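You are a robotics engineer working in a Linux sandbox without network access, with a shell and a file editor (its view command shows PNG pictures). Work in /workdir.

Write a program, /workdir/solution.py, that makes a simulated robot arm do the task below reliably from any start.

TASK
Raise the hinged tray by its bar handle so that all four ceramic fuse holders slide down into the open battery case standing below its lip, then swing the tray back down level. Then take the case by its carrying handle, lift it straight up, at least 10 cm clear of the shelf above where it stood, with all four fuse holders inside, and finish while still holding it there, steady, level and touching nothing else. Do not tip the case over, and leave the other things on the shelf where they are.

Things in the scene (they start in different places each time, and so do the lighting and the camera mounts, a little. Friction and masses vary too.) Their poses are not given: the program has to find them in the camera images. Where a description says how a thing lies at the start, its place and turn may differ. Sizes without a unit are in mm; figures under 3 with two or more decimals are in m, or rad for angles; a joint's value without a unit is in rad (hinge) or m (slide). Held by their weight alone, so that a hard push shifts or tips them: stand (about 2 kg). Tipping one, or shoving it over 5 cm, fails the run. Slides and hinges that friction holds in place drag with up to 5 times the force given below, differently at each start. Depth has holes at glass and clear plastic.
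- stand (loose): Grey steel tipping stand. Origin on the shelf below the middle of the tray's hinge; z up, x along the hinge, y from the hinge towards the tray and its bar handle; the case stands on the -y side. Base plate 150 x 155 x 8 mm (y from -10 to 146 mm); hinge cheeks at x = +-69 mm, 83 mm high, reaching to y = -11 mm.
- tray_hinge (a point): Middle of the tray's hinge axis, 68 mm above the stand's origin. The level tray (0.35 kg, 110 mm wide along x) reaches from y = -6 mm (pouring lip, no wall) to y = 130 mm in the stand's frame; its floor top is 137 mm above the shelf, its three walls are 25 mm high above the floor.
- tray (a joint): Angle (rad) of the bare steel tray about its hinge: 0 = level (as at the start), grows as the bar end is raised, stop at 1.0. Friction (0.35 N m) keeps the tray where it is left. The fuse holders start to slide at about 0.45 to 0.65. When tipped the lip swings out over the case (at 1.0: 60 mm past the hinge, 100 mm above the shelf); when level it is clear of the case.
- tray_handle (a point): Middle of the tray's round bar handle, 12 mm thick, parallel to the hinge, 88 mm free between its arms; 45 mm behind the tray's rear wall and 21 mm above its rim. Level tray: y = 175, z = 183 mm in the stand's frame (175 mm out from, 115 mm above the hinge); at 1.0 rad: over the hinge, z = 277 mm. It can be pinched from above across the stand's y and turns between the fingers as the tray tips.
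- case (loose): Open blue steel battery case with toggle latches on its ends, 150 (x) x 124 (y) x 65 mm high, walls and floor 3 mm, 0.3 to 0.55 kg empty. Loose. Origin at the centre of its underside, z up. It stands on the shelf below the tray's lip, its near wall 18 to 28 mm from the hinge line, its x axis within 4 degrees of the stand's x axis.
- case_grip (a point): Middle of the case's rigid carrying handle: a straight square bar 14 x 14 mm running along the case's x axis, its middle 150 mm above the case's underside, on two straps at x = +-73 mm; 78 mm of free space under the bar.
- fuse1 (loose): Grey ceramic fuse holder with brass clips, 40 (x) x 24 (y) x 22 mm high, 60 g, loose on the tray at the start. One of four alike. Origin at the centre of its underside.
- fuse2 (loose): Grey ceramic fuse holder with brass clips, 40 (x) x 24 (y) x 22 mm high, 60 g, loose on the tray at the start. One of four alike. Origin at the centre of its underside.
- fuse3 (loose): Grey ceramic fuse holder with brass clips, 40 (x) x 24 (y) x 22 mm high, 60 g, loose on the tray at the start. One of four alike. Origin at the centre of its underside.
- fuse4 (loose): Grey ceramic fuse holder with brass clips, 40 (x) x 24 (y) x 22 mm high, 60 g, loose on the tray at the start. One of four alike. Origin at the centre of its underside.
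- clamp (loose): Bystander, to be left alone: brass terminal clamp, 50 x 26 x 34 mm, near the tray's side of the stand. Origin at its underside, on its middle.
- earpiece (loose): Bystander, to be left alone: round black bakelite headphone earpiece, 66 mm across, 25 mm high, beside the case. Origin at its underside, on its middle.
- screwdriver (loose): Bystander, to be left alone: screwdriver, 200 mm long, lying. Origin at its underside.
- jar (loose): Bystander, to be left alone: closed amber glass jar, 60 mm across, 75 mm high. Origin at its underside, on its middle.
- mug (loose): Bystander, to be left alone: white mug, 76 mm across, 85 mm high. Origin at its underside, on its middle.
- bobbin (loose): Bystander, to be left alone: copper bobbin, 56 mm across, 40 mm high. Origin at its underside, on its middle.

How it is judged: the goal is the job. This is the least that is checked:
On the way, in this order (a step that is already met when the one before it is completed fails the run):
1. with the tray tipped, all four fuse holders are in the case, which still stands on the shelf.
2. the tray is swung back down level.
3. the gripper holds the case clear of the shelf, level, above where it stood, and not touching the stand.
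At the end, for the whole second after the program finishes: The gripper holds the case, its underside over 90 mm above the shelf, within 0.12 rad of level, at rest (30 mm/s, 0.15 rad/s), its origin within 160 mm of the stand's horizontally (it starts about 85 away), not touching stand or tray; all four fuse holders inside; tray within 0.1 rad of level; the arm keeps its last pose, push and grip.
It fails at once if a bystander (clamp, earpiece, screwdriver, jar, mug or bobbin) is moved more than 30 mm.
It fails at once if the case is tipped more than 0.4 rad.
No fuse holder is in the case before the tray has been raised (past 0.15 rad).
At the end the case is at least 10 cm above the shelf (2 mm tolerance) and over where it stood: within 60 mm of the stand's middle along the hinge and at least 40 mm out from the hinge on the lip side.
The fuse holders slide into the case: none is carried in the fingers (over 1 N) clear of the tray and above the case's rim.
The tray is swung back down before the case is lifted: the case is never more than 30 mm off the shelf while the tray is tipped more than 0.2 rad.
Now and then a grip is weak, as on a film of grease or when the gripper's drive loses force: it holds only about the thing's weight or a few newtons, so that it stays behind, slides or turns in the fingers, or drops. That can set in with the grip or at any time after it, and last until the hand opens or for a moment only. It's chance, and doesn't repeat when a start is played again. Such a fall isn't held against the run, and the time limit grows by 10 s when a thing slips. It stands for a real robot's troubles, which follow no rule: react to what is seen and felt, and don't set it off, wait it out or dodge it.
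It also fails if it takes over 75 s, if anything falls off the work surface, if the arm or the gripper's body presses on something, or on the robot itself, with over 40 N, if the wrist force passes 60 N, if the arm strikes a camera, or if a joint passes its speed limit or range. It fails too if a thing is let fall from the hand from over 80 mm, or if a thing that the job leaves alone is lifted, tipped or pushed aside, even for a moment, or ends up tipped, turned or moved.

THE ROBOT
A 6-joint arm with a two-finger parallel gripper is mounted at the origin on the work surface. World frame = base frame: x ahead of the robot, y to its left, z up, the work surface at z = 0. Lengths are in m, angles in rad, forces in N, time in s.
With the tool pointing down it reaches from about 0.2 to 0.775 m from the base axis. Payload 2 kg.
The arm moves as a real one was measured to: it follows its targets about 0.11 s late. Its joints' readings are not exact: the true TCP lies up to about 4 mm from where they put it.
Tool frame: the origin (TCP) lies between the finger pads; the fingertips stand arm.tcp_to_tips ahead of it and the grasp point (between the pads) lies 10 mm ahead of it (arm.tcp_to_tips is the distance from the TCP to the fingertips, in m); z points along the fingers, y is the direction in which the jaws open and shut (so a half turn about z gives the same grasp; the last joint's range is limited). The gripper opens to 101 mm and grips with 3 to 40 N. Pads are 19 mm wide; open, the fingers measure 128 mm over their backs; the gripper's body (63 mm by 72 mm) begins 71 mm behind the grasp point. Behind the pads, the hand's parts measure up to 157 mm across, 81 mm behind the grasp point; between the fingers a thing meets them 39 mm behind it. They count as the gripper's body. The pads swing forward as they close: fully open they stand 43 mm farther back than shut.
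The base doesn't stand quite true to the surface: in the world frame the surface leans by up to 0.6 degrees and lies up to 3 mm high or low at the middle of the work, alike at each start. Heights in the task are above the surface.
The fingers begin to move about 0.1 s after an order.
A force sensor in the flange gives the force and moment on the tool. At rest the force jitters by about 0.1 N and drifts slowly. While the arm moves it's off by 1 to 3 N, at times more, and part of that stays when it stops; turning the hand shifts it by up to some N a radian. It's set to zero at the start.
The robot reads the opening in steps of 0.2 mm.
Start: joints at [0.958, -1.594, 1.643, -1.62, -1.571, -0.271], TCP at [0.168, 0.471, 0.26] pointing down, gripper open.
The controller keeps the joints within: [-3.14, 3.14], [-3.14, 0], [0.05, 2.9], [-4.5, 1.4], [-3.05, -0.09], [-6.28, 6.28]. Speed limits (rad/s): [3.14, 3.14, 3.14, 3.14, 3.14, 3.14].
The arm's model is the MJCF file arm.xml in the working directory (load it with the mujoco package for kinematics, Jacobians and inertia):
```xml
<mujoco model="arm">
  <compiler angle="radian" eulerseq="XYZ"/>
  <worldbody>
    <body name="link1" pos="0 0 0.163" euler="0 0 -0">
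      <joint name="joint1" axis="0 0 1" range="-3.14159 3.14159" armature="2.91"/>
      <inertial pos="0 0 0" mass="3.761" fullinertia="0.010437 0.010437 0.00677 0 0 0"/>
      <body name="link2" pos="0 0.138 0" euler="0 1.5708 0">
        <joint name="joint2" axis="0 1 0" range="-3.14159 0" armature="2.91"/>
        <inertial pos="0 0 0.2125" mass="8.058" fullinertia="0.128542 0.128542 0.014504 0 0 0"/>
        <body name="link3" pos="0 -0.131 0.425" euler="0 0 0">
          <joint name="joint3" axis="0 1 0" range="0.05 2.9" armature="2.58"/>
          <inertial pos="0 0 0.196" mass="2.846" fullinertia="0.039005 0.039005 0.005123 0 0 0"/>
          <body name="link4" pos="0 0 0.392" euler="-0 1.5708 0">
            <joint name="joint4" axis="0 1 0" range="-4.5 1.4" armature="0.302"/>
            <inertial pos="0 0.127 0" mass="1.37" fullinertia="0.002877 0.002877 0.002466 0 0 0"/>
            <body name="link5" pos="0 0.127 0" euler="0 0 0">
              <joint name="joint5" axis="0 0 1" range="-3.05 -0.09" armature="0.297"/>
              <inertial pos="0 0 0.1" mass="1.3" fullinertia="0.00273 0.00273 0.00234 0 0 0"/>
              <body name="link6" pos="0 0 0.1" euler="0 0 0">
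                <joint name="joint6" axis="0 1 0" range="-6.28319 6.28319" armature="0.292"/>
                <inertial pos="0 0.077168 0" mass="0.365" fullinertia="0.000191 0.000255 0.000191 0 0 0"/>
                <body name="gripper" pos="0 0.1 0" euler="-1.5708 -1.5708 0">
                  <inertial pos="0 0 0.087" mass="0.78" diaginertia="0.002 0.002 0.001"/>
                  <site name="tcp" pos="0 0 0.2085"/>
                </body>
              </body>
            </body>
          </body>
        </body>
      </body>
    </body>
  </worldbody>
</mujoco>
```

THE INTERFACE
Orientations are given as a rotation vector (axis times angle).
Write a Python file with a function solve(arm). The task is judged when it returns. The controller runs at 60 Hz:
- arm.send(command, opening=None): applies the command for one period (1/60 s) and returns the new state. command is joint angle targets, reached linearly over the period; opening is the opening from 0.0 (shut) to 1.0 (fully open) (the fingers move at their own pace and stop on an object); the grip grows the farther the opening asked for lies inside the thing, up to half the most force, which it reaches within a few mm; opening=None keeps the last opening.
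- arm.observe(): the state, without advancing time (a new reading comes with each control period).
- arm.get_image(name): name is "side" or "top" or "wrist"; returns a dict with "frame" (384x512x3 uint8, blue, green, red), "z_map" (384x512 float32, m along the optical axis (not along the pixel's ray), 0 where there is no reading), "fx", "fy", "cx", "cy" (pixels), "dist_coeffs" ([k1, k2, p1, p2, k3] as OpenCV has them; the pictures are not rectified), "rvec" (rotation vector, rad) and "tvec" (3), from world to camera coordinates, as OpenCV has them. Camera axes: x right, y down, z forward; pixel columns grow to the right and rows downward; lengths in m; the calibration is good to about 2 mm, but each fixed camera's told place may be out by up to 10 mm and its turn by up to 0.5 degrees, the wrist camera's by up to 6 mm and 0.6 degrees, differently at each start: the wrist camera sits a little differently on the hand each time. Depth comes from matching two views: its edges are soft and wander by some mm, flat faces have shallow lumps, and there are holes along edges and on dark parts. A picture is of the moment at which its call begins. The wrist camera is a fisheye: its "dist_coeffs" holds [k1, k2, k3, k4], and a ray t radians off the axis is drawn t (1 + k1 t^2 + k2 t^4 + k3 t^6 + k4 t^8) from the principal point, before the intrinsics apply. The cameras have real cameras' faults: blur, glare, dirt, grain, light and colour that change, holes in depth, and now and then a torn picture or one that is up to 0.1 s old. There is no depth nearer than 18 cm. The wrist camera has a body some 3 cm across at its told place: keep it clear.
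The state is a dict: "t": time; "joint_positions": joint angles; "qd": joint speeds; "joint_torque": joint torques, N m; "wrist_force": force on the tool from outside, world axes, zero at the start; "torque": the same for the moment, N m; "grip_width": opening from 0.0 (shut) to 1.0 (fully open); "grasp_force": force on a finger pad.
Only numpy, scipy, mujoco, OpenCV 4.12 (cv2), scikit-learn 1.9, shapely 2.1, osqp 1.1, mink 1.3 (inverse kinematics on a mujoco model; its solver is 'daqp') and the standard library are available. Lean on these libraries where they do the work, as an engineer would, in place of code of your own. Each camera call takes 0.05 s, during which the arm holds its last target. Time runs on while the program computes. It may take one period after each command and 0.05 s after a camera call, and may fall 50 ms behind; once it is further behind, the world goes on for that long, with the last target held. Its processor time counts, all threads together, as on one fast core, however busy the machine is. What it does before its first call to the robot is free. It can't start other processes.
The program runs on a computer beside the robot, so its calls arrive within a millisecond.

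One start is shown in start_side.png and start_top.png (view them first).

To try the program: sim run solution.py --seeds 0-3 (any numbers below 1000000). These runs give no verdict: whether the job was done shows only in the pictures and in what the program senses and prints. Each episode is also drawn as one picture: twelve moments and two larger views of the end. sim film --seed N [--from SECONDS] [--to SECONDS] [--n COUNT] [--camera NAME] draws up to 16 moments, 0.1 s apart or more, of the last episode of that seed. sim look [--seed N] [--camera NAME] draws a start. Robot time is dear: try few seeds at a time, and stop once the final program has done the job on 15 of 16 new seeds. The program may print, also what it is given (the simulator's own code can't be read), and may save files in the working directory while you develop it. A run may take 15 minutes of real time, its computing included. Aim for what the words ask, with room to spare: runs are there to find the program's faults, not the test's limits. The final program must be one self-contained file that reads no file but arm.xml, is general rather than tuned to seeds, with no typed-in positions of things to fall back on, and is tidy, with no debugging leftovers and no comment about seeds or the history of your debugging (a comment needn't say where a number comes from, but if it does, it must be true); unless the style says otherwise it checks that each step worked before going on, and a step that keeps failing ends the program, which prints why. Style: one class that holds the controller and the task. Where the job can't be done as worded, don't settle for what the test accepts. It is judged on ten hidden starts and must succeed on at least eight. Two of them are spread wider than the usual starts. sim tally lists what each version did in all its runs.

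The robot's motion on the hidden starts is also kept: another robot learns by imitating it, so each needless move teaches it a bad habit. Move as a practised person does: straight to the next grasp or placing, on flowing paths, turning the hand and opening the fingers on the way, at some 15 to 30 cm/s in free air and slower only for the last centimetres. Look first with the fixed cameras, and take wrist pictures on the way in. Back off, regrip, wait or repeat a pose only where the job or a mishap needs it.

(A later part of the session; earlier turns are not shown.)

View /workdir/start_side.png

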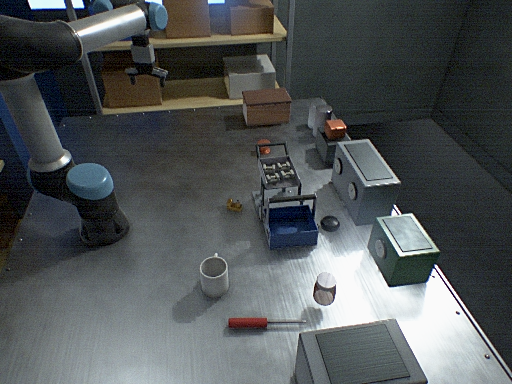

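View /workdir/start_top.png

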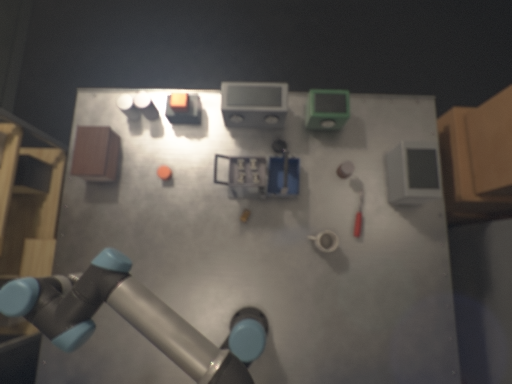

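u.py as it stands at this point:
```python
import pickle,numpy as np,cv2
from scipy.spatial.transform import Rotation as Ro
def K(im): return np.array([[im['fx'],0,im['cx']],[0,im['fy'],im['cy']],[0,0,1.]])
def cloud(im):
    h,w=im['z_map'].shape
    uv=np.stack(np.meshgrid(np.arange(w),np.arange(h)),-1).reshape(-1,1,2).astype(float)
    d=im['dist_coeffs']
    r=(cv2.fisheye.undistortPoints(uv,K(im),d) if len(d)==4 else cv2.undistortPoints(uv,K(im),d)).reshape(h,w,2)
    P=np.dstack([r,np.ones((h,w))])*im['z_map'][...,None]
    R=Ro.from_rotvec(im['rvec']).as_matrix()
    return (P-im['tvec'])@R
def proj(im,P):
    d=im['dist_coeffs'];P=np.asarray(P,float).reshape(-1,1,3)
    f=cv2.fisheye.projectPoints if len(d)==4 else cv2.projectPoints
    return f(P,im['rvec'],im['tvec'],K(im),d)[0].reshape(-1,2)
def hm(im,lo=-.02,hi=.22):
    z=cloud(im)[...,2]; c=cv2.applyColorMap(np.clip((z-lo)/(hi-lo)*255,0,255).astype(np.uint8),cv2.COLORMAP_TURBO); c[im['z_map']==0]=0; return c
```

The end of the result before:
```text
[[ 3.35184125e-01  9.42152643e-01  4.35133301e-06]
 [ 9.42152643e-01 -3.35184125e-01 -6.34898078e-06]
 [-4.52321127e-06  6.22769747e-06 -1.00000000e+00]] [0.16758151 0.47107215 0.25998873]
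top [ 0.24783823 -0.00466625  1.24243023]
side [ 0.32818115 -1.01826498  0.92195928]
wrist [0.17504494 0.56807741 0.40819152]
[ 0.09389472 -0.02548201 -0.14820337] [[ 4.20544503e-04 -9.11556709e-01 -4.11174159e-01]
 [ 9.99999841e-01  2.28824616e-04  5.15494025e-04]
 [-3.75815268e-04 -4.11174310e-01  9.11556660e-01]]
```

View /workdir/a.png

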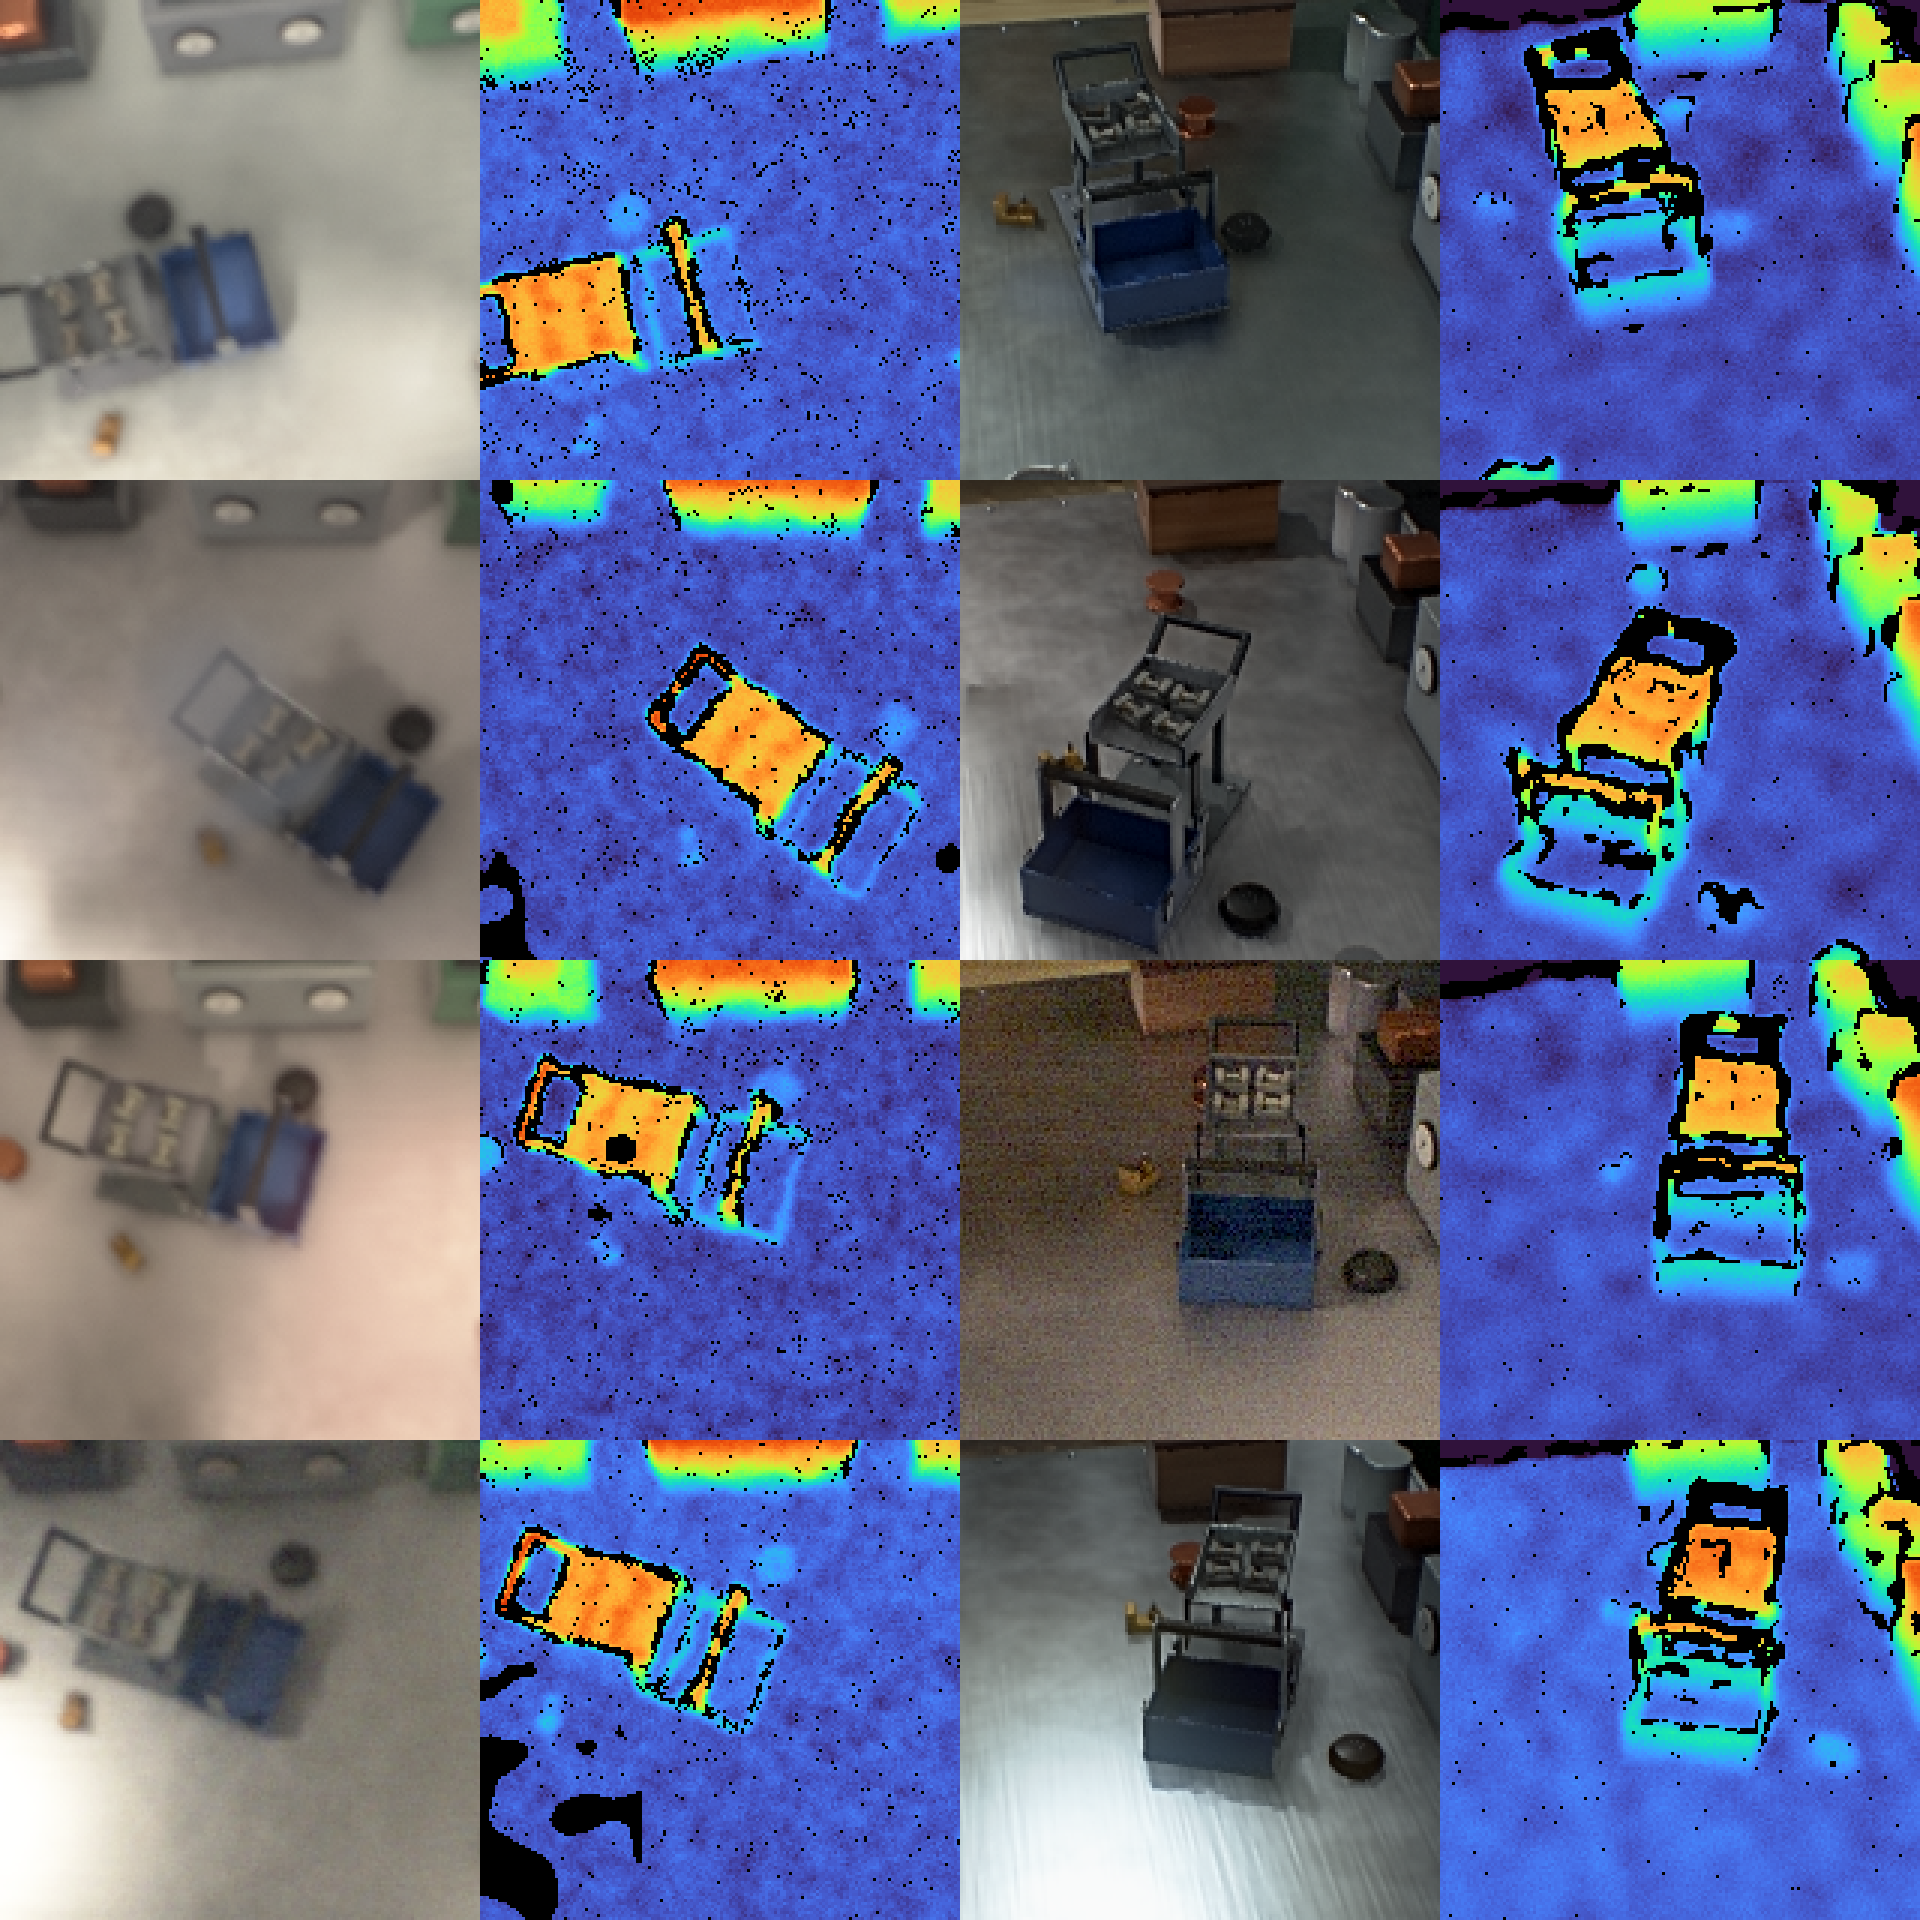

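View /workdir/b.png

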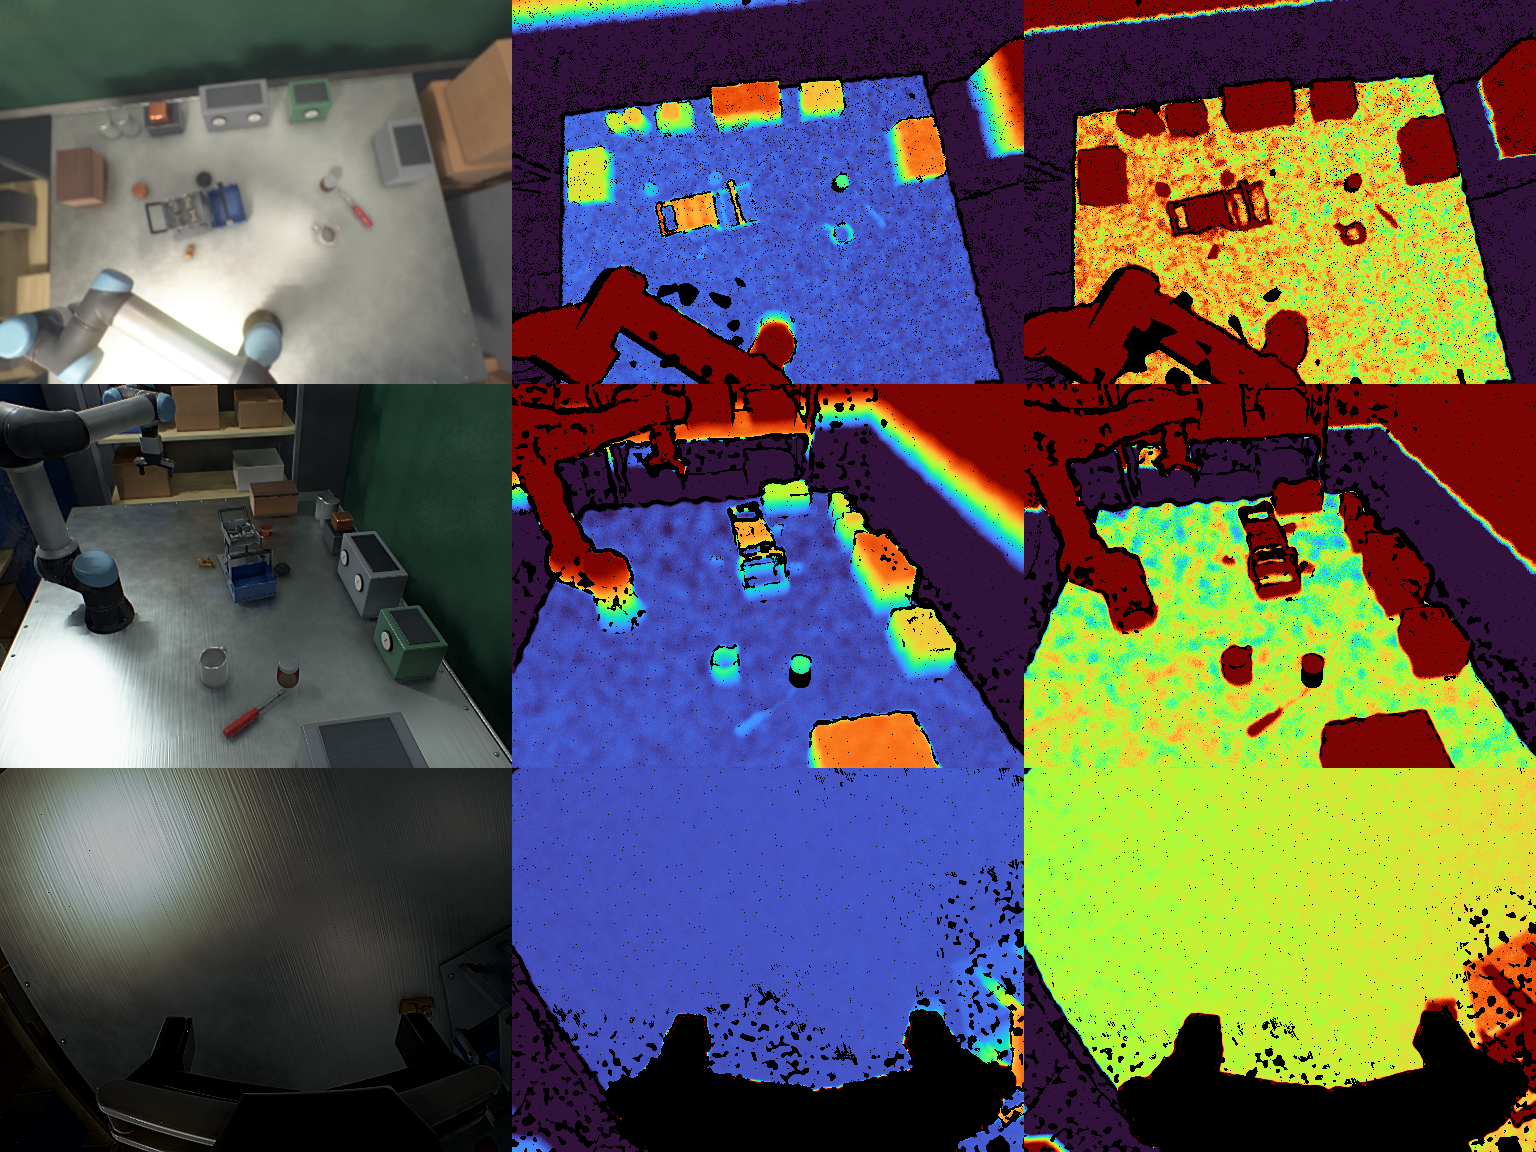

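```bash
cd /workdir; cat > coarse.py <<'E'
from u import *
import time
def plane(P):
    P=P[np.abs(P[:,2])<.03]
    A=np.c_[P[:,:2],np.ones(len(P))];c=np.array([0,0,np.median(P[:,2])])
    for tol in(.015,.008,.006):
        k=np.abs(A@c-P[:,2])<tol;c=np.linalg.lstsq(A[k],P[k,2],rcond=None)[0]
    return c
CELL=.005;N=45
def templates():
    g=np.arange(-N,N+1)*CELL;X,Y=np.meshgrid(g,g,indexing='ij');T=[]
    for a in np.radians(np.arange(-180,180,5)):
        x=np.cos(a)*X+np.sin(a)*Y;y=-np.sin(a)*X+np.cos(a)*Y+.04
        box=lambda hx,y0,y1:(abs(x)<=hx)&(y>=y0)&(y<=y1)
        t=np.zeros(X.shape,np.float32)
        t[box(.095,-.14,.21)]=-1
        t[box(.06,-.012,.188)|box(.082,-.102,-.068)]=0
        t[box(.035,.142,.162)]=-1
        t[box(.053,-.004,.128)]=1
        t[box(.05,.169,.181)|box(.073,-.093,-.077)]=2
        T.append((a,t))
    return T
T=templates()
def coarse(im):
    P=cloud(im)[im['z_map']>0];t0=time.process_time()
    P=P[(np.hypot(P[:,0],P[:,1])<.95)&(P[:,0]>0)]
    c=plane(P[::10]);h=P[:,2]-P[:,:2]@c[:2]-c[2]
    k=(h>.115)&(h<.2)
    ij=np.round((P[k,:2]-[-.2,-1])/CELL).astype(int)
    G=np.zeros((240,401),np.float32);G[ij[:,0],ij[:,1]]=1
    r=[]
    for a,t in T:
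        S=cv2.matchTemplate(G,t,cv2.TM_CCORR);_,m,_,(j,i)=cv2.minMaxLoc(S)
        r.append((m/t[t>0].sum(),a,np.array([i+N,j+N])*CELL+[-.2,-1]-.04*np.array([-np.sin(a),np.cos(a)])))
    r.sort(key=lambda x:-x[0]);b=r[0]
    alt=next(x for x in r if abs(np.angle(np.exp(1j*(x[1]-b[1]))))>.6 or np.linalg.norm(x[2]-b[2])>.1)
    return b,alt,c,time.process_time()-t0
if __name__=='__main__':
  cv2.setNumThreads(1)
  for s in range(16):
    d=pickle.load(open(f'data/s{s}.pkl','rb'))
    b,alt,c,t=coarse(d['top'][0]);b2=coarse(d['top'][1])[0]
    W=cloud(d['wrist'][0])[d['wrist'][0]['z_map']>0]
    print(s,'%.2f %4.0f'%(b[0],np.degrees(b[1])),b[2].round(3),'| %4.0f'%np.degrees(b2[1]),b2[2].round(3),'alt %.2f %4.0f'%(alt[0],np.degrees(alt[1])),c.round(4),plane(W[::10]).round(4),round(t,3))
E
OMP_NUM_THREADS=1 python coarse.py
```

```text
0 0.84   10 [0.462 0.181] |    5 [0.458 0.18 ] alt 0.54 -175 [0.0006 0.0043 0.0053] [ 0.0056 -0.0015  0.0021] 0.089
1 0.78  -35 [ 0.452 -0.048] |  -35 [ 0.457 -0.048] alt 0.56  145 [-0.0017 -0.003   0.0025] [0.0002 0.0014 0.0047] 0.087
2 0.81    0 [0.435 0.06 ] |    0 [0.44 0.06] alt 0.55 -180 [ 0.0001 -0.0092  0.0172] [ 0.0039 -0.0013  0.004 ] 0.085
3 0.80    5 [ 0.603 -0.04 ] |    5 [ 0.598 -0.04 ] alt 0.56 -175 [ 0.0032 -0.0015  0.0051] [ 0.0139 -0.0014 -0.0012] 0.08
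4 0.76   -5 [0.587 0.005] |   -5 [0.587 0.005] alt 0.56  175 [ 0.0019 -0.0033 -0.003 ] [ 0.0107  0.0002 -0.002 ] 0.09
5 0.71  -15 [0.6   0.106] |  -15 [0.6   0.101] alt 0.48  165 [ 0.0007 -0.0007 -0.0006] [ 0.0052 -0.0018 -0.0025] 0.084
6 0.75    0 [0.535 0.145] |    0 [0.535 0.14 ] alt 0.54 -180 [ 0.0007 -0.0042  0.0072] [ 0.0139 -0.0035  0.0035] 0.095
7 0.81  -10 [0.618 0.111] |  -10 [0.613 0.111] alt 0.51  165 [ 0.0058 -0.0083  0.0077] [ 0.0046 -0.0013  0.0058] 0.09
8 0.82  -30 [0.52 0.05] |  -25 [0.528 0.044] alt 0.51  155 [ 0.0072 -0.0039  0.0001] [ 0.0078 -0.0062  0.0048] 0.084
9 0.84   -5 [0.527 0.055] |   -5 [0.527 0.055] alt 0.54  175 [ 0.0033 -0.0043  0.0042] [0.0127 0.0052 0.0008] 0.09
10 0.75    0 [0.585 0.03 ] |    0 [0.585 0.03 ] alt 0.56 -180 [-0.0016  0.0046 -0.0001] [ 0.004   0.0018 -0.0026] 0.098
11 0.79  -15 [ 0.475 -0.064] |  -15 [ 0.475 -0.064] alt 0.52  165 [-0.003  -0.0028  0.0036] [ 0.0164 -0.0045 -0.0003] 0.089
12 0.80  -20 [0.601 0.132] |  -25 [0.593 0.134] alt 0.51  -90 [0.01   0.0004 0.0005] [ 0.0157  0.0036 -0.0007] 0.083
13 0.81    5 [0.503 0.17 ] |    5 [0.503 0.17 ] alt 0.56 -175 [0.0056 0.0019 0.0022] [0.0046 0.0001 0.0055] 0.084
14 0.84   10 [ 0.517 -0.094] |   15 [ 0.52  -0.094] alt 0.54 -165 [ 0.0032 -0.004   0.0047] [0.0056 0.0036 0.0006] 0.092
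15 0.75   -5 [0.582 0.035] |    0 [0.585 0.03 ] alt 0.55  175 [-0.0011 -0.0009  0.0064] [ 0.0024 -0.0071  0.01  ] 0.084
```

```bash
cd /workdir; cat > exp1.py <<'E'
import sys;sys.path.insert(0,'/workdir')
from coarse import *
import mujoco,mink
m=mujoco.MjModel.from_xml_path('arm.xml');D=mujoco.MjData(m)
def fk(q):
    D.qpos[:]=q;mujoco.mj_kinematics(m,D);R=D.site_xmat[0].reshape(3,3);return D.site_xpos[0].copy(),np.arctan2(R[1,0],R[0,0])
def solve(arm):
    cfg=mink.Configuration(m);task=mink.FrameTask('tcp','site',1,.3,lm_damping=1e-6)
    s=arm.observe();cfg.update(s['joint_positions']);cur=np.r_[fk(s['joint_positions'])]
    log=[];pics={}
    def move(g,T,op=None):
        nonlocal cur
        a=cur.copy();n=int(T*60)
        for i in range(1,n+1):
            u=i/n;cur=a+(g-a)*u**3*(10-15*u+6*u*u)
            task.set_target(mink.SE3.from_rotation_and_translation(mink.SO3.from_rpy_radians(np.pi,0,cur[3]),cur[:3]))
            for _ in range(2): cfg.integrate_inplace(mink.solve_ik(cfg,[task],1/60,'daqp',1e-9),1/60)
            s=arm.send(cfg.q,op);log.append((cur.copy(),np.r_[fk(s['joint_positions'])],s))
    pics['top']=arm.get_image('top')
    (sc,a,o),_,_,_=coarse(pics['top'])
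    at=lambda y,z:np.r_[o+y*np.array([-np.sin(a),np.cos(a)]),z,a]
    move(at(.175,.30),2,.45);move(cur,.2);pics['bar_hi']=arm.get_image('wrist')
    move(at(.175,.245),.6);move(cur,.2);pics['bar_lo']=arm.get_image('wrist')
    move(cur,1,0.);pics['shut']=arm.get_image('wrist')
    move(at(0.05,.26),1,.45);move(cur,.2);pics['mid']=arm.get_image('wrist')
    move(at(-.085,.22),1);move(cur,.2);pics['case']=arm.get_image('wrist')
    pickle.dump(dict(log=log,pics=pics,o=o,a=a),open('data/e_%d.pkl'%time.time_ns(),'wb'))
E
sim run exp1.py --seeds 0-1; sim run exp1.py --seeds 12;  i=0; for f in $(ls data/e_*|sort); do mv $f data/e$i.pkl; i=$((i+1)); done
cat > v3.py <<'E'
from u import *
rows=[]
for s in range(3):
    d=pickle.load(open(f'data/e{s}.pkl','rb'));ims=[d['pics'][k] for k in['bar_hi','bar_lo','mid','case']]
    rows+=[np.hstack([i['frame'] for i in ims]),np.hstack([hm(i) for i in ims])]
cv2.imwrite('a.png',np.vstack(rows))
for c,p,s in d['log'][::5]: print('%.2f'%s['t'],c.round(4),(p-c).round(4),s['wrist_force'].round(1),round(s['grip_width'],3),round(s['grasp_force'],1))
E
python v3.py
```

View /workdir/a.png

```text
seed 0: ran (8.12 s, 0.12 s of it while the program computed)
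  peaks (forces smoothed over 0.04 s; joint_speed as a share of its limit): {'wrist_N': 0.89, 'joint_speed': 0.34}
seed 1: ran (8.1 s, 0.1 s of it while the program computed)
  peaks (forces smoothed over 0.04 s; joint_speed as a share of its limit): {'wrist_N': 0.87, 'joint_speed': 0.18}
seed 0 drawn, picture: /workdir/pics/film_18_0.png
seed 1 drawn, picture: /workdir/pics/film_18_1.png
2 run
seed 12: ran (8.06 s, 0.06 s of it while the program computed)
  peaks (forces smoothed over 0.04 s; joint_speed as a share of its limit): {'wrist_N': 0.87, 'joint_speed': 0.18}
seed 12 drawn, picture: /workdir/pics/film_19_12.png
1 run
0.12 [0.1676 0.4711 0.26   1.229 ] [ 0. -0. -0. -0.] [-0.1  0.   0.2] 1.0 0.0
0.21 [0.1679 0.4709 0.26   1.2277] [-0.0003  0.0001 -0.      0.0012] [ 0.1 -0.2  0. ] 1.0 0.0
0.29 [0.1697 0.4702 0.2603 1.2214] [-0.0018  0.0007 -0.0002  0.0062] [-0.8  0.7 -0.7] 0.951 0.0
0.38 [0.1737 0.4686 0.2608 1.2071] [-0.0043  0.0017 -0.0005  0.015 ] [-0.7  0.8 -0.8] 0.878 0.0
0.46 [0.1806 0.4659 0.2616 1.1828] [-0.0076  0.003  -0.0009  0.0268] [-1.3  0.4  0.1] 0.78 0.0
0.54 [0.1905 0.462  0.2629 1.1473] [-0.0114  0.0045 -0.0014  0.0403] [-2.2 -0.1 -0.3] 0.662 0.0
0.62 [0.2036 0.4568 0.2645 1.1006] [-0.0154  0.0061 -0.0019  0.0546] [-2.7  1.2  1. ] 0.526 0.0
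0.71 [0.2199 0.4504 0.2665 1.0428] [-0.0194  0.0077 -0.0024  0.0687] [-1.4  1.6 -0.1] 0.45 0.0
0.79 [0.2389 0.4429 0.2689 0.9751] [-0.023   0.0092 -0.0028  0.0818] [-2.   1.7 -0.7] 0.45 0.0
0.88 [0.2603 0.4345 0.2716 0.899 ] [-0.0262  0.0106 -0.0032  0.0932] [-0.3  1.6 -0.6] 0.45 0.0
0.96 [0.2835 0.4253 0.2745 0.8163] [-0.0288  0.0117 -0.0036  0.1023] [-1.5  0.5  2.1] 0.45 0.0
1.04 [0.3079 0.4157 0.2775 0.7293] [-0.0306  0.0124 -0.0038  0.1088] [-2.6  1.6  0.9] 0.45 0.0
1.12 [0.3329 0.4058 0.2806 0.6403] [-0.0315  0.0129 -0.0039  0.1124] [-0.8 -0.5 -1.2] 0.45 0.0
1.21 [0.3578 0.396  0.2837 0.5518] [-0.0317  0.0129 -0.0039  0.1129] [-2.3  0.8 -1.5] 0.45 0.0
1.29 [0.3818 0.3865 0.2867 0.4663] [-0.0309  0.0126 -0.0038  0.1102] [-2.1  1.1  0. ] 0.45 0.0
1.38 [0.4044 0.3776 0.2895 0.3859] [-0.0293  0.012  -0.0036  0.1046] [-0.3 -1.  -0.3] 0.45 0.0
1.46 [0.4248 0.3695 0.2921 0.313 ] [-0.0269  0.011  -0.0033  0.0962] [1.3 1.1 0.3] 0.45 0.0
1.54 [0.4428 0.3624 0.2943 0.2491] [-0.0239  0.0097 -0.0029  0.0854] [-2.3  2.1  0.8] 0.45 0.0
1.62 [0.4578 0.3565 0.2962 0.1956] [-0.0203  0.0082 -0.0025  0.0728] [-2.4  0.9  0.4] 0.45 0.0
1.71 [0.4697 0.3518 0.2977 0.1534] [-0.0164  0.0066 -0.0021  0.0589] [ 0.3 -0.2 -0.5] 0.45 0.0
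1.79 [0.4783 0.3484 0.2988 0.1225] [-0.0124  0.005  -0.0016  0.0446] [-0.3  2.1  0.2] 0.45 0.0
1.88 [0.484  0.3462 0.2995 0.1024] [-0.0085  0.0034 -0.0012  0.0307] [-0.3  1.7  0.2] 0.45 0.0
1.96 [0.487  0.345  0.2998 0.0916] [-0.005   0.002  -0.0007  0.0183] [-0.4  1.5  0. ] 0.45 0.0
2.04 [0.4881 0.3445 0.3    0.0877] [-0.0023  0.0009 -0.0004  0.0085] [-0.   1.2  0.9] 0.45 0.0
2.12 [0.4882 0.3445 0.3    0.0873] [-0.0006  0.0002 -0.0002  0.0026] [-0.7  2.  -0.6] 0.45 0.0
2.21 [0.4882 0.3445 0.3    0.0873] [-0.0001  0.     -0.0001  0.0006] [-1.1  1.8 -0.2] 0.45 0.0
2.29 [0.4882 0.3445 0.3    0.0873] [-0.      0.     -0.      0.0001] [-1.5  1.8  0.1] 0.45 0.0
2.42 [0.4882 0.3445 0.2994 0.0873] [ 0.     -0.      0.0006  0.    ] [-1.4  1.3  0.2] 0.45 0.0
2.51 [0.4882 0.3445 0.2943 0.0873] [0.0001 0.     0.005  0.    ] [-0.1  1.   1.1] 0.45 0.0
2.59 [0.4882 0.3445 0.2836 0.0873] [0.0002 0.0001 0.0116 0.    ] [-0.6  1.2  1.3] 0.45 0.0
2.67 [0.4882 0.3445 0.2696 0.0873] [0.0002 0.0001 0.0164 0.    ] [0.6 1.7 0.4] 0.45 0.0
2.76 [0.4882 0.3445 0.2565 0.0873] [0.0002 0.0001 0.0168 0.    ] [-0.6  0.8  0.1] 0.45 0.0
2.84 [0.4882 0.3445 0.248  0.0873] [0.     0.     0.0124 0.    ] [-0.2  1.8 -0.4] 0.45 0.0
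2.92 [0.4882 0.3445 0.2451 0.0873] [-0.0001 -0.      0.0058 -0.    ] [-0.9  1.2 -0.8] 0.45 0.0
3.01 [0.4882 0.3445 0.245  0.0873] [-0.0001 -0.0001  0.0014 -0.    ] [-0.3  0.6 -0.9] 0.45 0.0
3.09 [0.4882 0.3445 0.245  0.0873] [-0.0001 -0.      0.0003 -0.    ] [0.1 0.9 0.5] 0.45 0.0
3.23 [0.4882 0.3445 0.245  0.0873] [-0.  0.  0.  0.] [-0.6  0.8  0.4] 0.45 0.0
3.31 [0.4882 0.3445 0.245  0.0873] [ 0. -0.  0.  0.] [-0.1  0.9  0.7] 0.45 0.0
3.39 [0.4882 0.3445 0.245  0.0873] [-0.  0. -0.  0.] [-0.4  0.7  0.5] 0.357 0.0
3.48 [0.4882 0.3445 0.245  0.0873] [-0.  0. -0.  0.] [-0.4  0.9  0.2] 0.253 0.0
3.56 [0.4882 0.3445 0.245  0.0873] [ 0. -0. -0. -0.] [-0.2  1.   0.6] 0.147 0.0
3.64 [0.4882 0.3445 0.245  0.0873] [ 0. -0. -0. -0.] [-0.3  0.7  0.3] 0.043 0.0
3.73 [0.4882 0.3445 0.245  0.0873] [-0. -0. -0. -0.] [-0.4  0.6  0.5] 0.0 0.0
3.81 [0.4882 0.3445 0.245  0.0873] [-0.  0. -0.  0.] [-0.2  0.8  0.2] -0.0 0.0
3.89 [0.4882 0.3445 0.245  0.0873] [ 0. -0. -0. -0.] [-0.3  0.5  0.5] -0.0 0.0
3.98 [0.4882 0.3445 0.245  0.0873] [-0.  0. -0.  0.] [-0.5  0.8  0.5] -0.0 0.0
4.06 [0.4882 0.3445 0.245  0.0873] [ 0. -0. -0. -0.] [-0.2  0.7  0.3] -0.0 0.0
4.14 [0.4882 0.3445 0.245  0.0873] [-0.  0. -0.  0.] [-0.2  1.   0.2] -0.0 0.0
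4.28 [0.4882 0.3445 0.245  0.0873] [-0.  0. -0.  0.] [-0.2  0.8  0.4] -0.0 0.0
4.36 [0.4883 0.3434 0.2451 0.0873] [-0.0001  0.001  -0.0001  0.0001] [-0.1  1.   0.3] -0.0 0.0
4.44 [0.4887 0.3388 0.2457 0.0873] [-0.0004  0.0046 -0.0006  0.0001] [-1.   1.8  0.3] 0.092 0.0
4.53 [0.4896 0.3293 0.2468 0.0873] [-0.001   0.0101 -0.0013  0.0003] [-0.8  1.8  0.3] 0.196 0.0
4.61 [0.4908 0.3152 0.2485 0.0873] [-0.0014  0.016  -0.002   0.0004] [-1.1  2.5 -0.3] 0.302 0.0
4.69 [0.4923 0.2976 0.2506 0.0873] [-0.0018  0.0208 -0.0026  0.0005] [-0.1  2.7  0.8] 0.407 0.0
4.78 [0.494  0.2783 0.253  0.0873] [-0.002   0.0237 -0.0029  0.0004] [0.3 2.6 0.1] 0.45 0.0
4.86 [0.4957 0.2595 0.2552 0.0873] [-0.0019  0.024  -0.0029  0.0002] [-1.1  1.   0.5] 0.45 0.0
4.94 [0.4971 0.2431 0.2572 0.0873] [-0.0017  0.0217 -0.0026  0.    ] [-0.1  3.1  0.1] 0.45 0.0
5.03 [0.4982 0.2308 0.2587 0.0873] [-0.0013  0.0173 -0.002  -0.0002] [0.1 1.5 0.4] 0.45 0.0
5.11 [0.4988 0.2233 0.2596 0.0873] [-0.0009  0.0115 -0.0013 -0.0004] [-1.2  0.2 -0.4] 0.45 0.0
5.19 [0.4991 0.2203 0.26   0.0873] [-0.0004  0.0057 -0.0006 -0.0005] [-1.7  1.1  0.1] 0.45 0.0
5.28 [0.4991 0.22   0.26   0.0873] [-0.0001  0.0017 -0.0002 -0.0005] [-0.1  1.1  0.1] 0.45 0.0
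5.36 [0.4991 0.22   0.26   0.0873] [ 0.      0.0004 -0.     -0.0003] [-0.3  1.5 -0.3] 0.45 0.0
5.44 [0.4991 0.22   0.26   0.0873] [ 0.      0.0001  0.     -0.0001] [-0.7  1.6  0.1] 0.45 0.0
5.58 [0.4992 0.2196 0.2599 0.0873] [-0.      0.0004  0.0001 -0.    ] [-0.3  1.3 -0.1] 0.45 0.0
5.66 [0.4994 0.2164 0.2589 0.0873] [-0.0003  0.0031  0.0009  0.0001] [-0.4  1.9 -0.6] 0.45 0.0
5.74 [0.5001 0.2083 0.2565 0.0873] [-0.0008  0.0085  0.0025  0.0003] [-0.8  3.  -0.9] 0.45 0.0
5.83 [0.5013 0.195  0.2526 0.0873] [-0.0012  0.0148  0.0044  0.0005] [-0.   2.4  1.2] 0.45 0.0
5.91 [0.5029 0.1773 0.2473 0.0873] [-0.0017  0.0207  0.0062  0.0006] [ 0.1  3.1 -0.5] 0.45 0.0
5.99 [0.5046 0.1569 0.2412 0.0873] [-0.002   0.0247  0.0074  0.0005] [-0.8  1.1 -0.2] 0.45 0.0
6.08 [0.5065 0.1361 0.2351 0.0873] [-0.0021  0.0261  0.0078  0.0004] [-1.4  1.3  1.1] 0.45 0.0
6.16 [0.5081 0.1171 0.2294 0.0873] [-0.0019  0.0248  0.0074  0.0001] [-1.4 -0.   1. ] 0.45 0.0
6.24 [0.5095 0.1019 0.2249 0.0873] [-0.0016  0.0208  0.0062 -0.0001] [-1.4  1.8  0.9] 0.45 0.0
6.33 [0.5104 0.0917 0.2218 0.0873] [-0.0012  0.015   0.0045 -0.0003] [-1.3 -0.7 -0.8] 0.45 0.0
6.41 [0.5108 0.0866 0.2203 0.0873] [-0.0007  0.0086  0.0025 -0.0005] [ 0.4  0.2 -1.2] 0.45 0.0
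6.49 [0.5109 0.0855 0.22   0.0873] [-0.0002  0.0032  0.001  -0.0006] [-0.3  0.4 -0.6] 0.45 0.0
6.58 [0.5109 0.0855 0.22   0.0873] [-0.0001  0.0007  0.0002 -0.0005] [-0.9  0.8 -0.1] 0.45 0.0
6.66 [0.5109 0.0855 0.22   0.0873] [-0.      0.0001  0.     -0.0002] [-0.5  1.   0.6] 0.45 0.0
```

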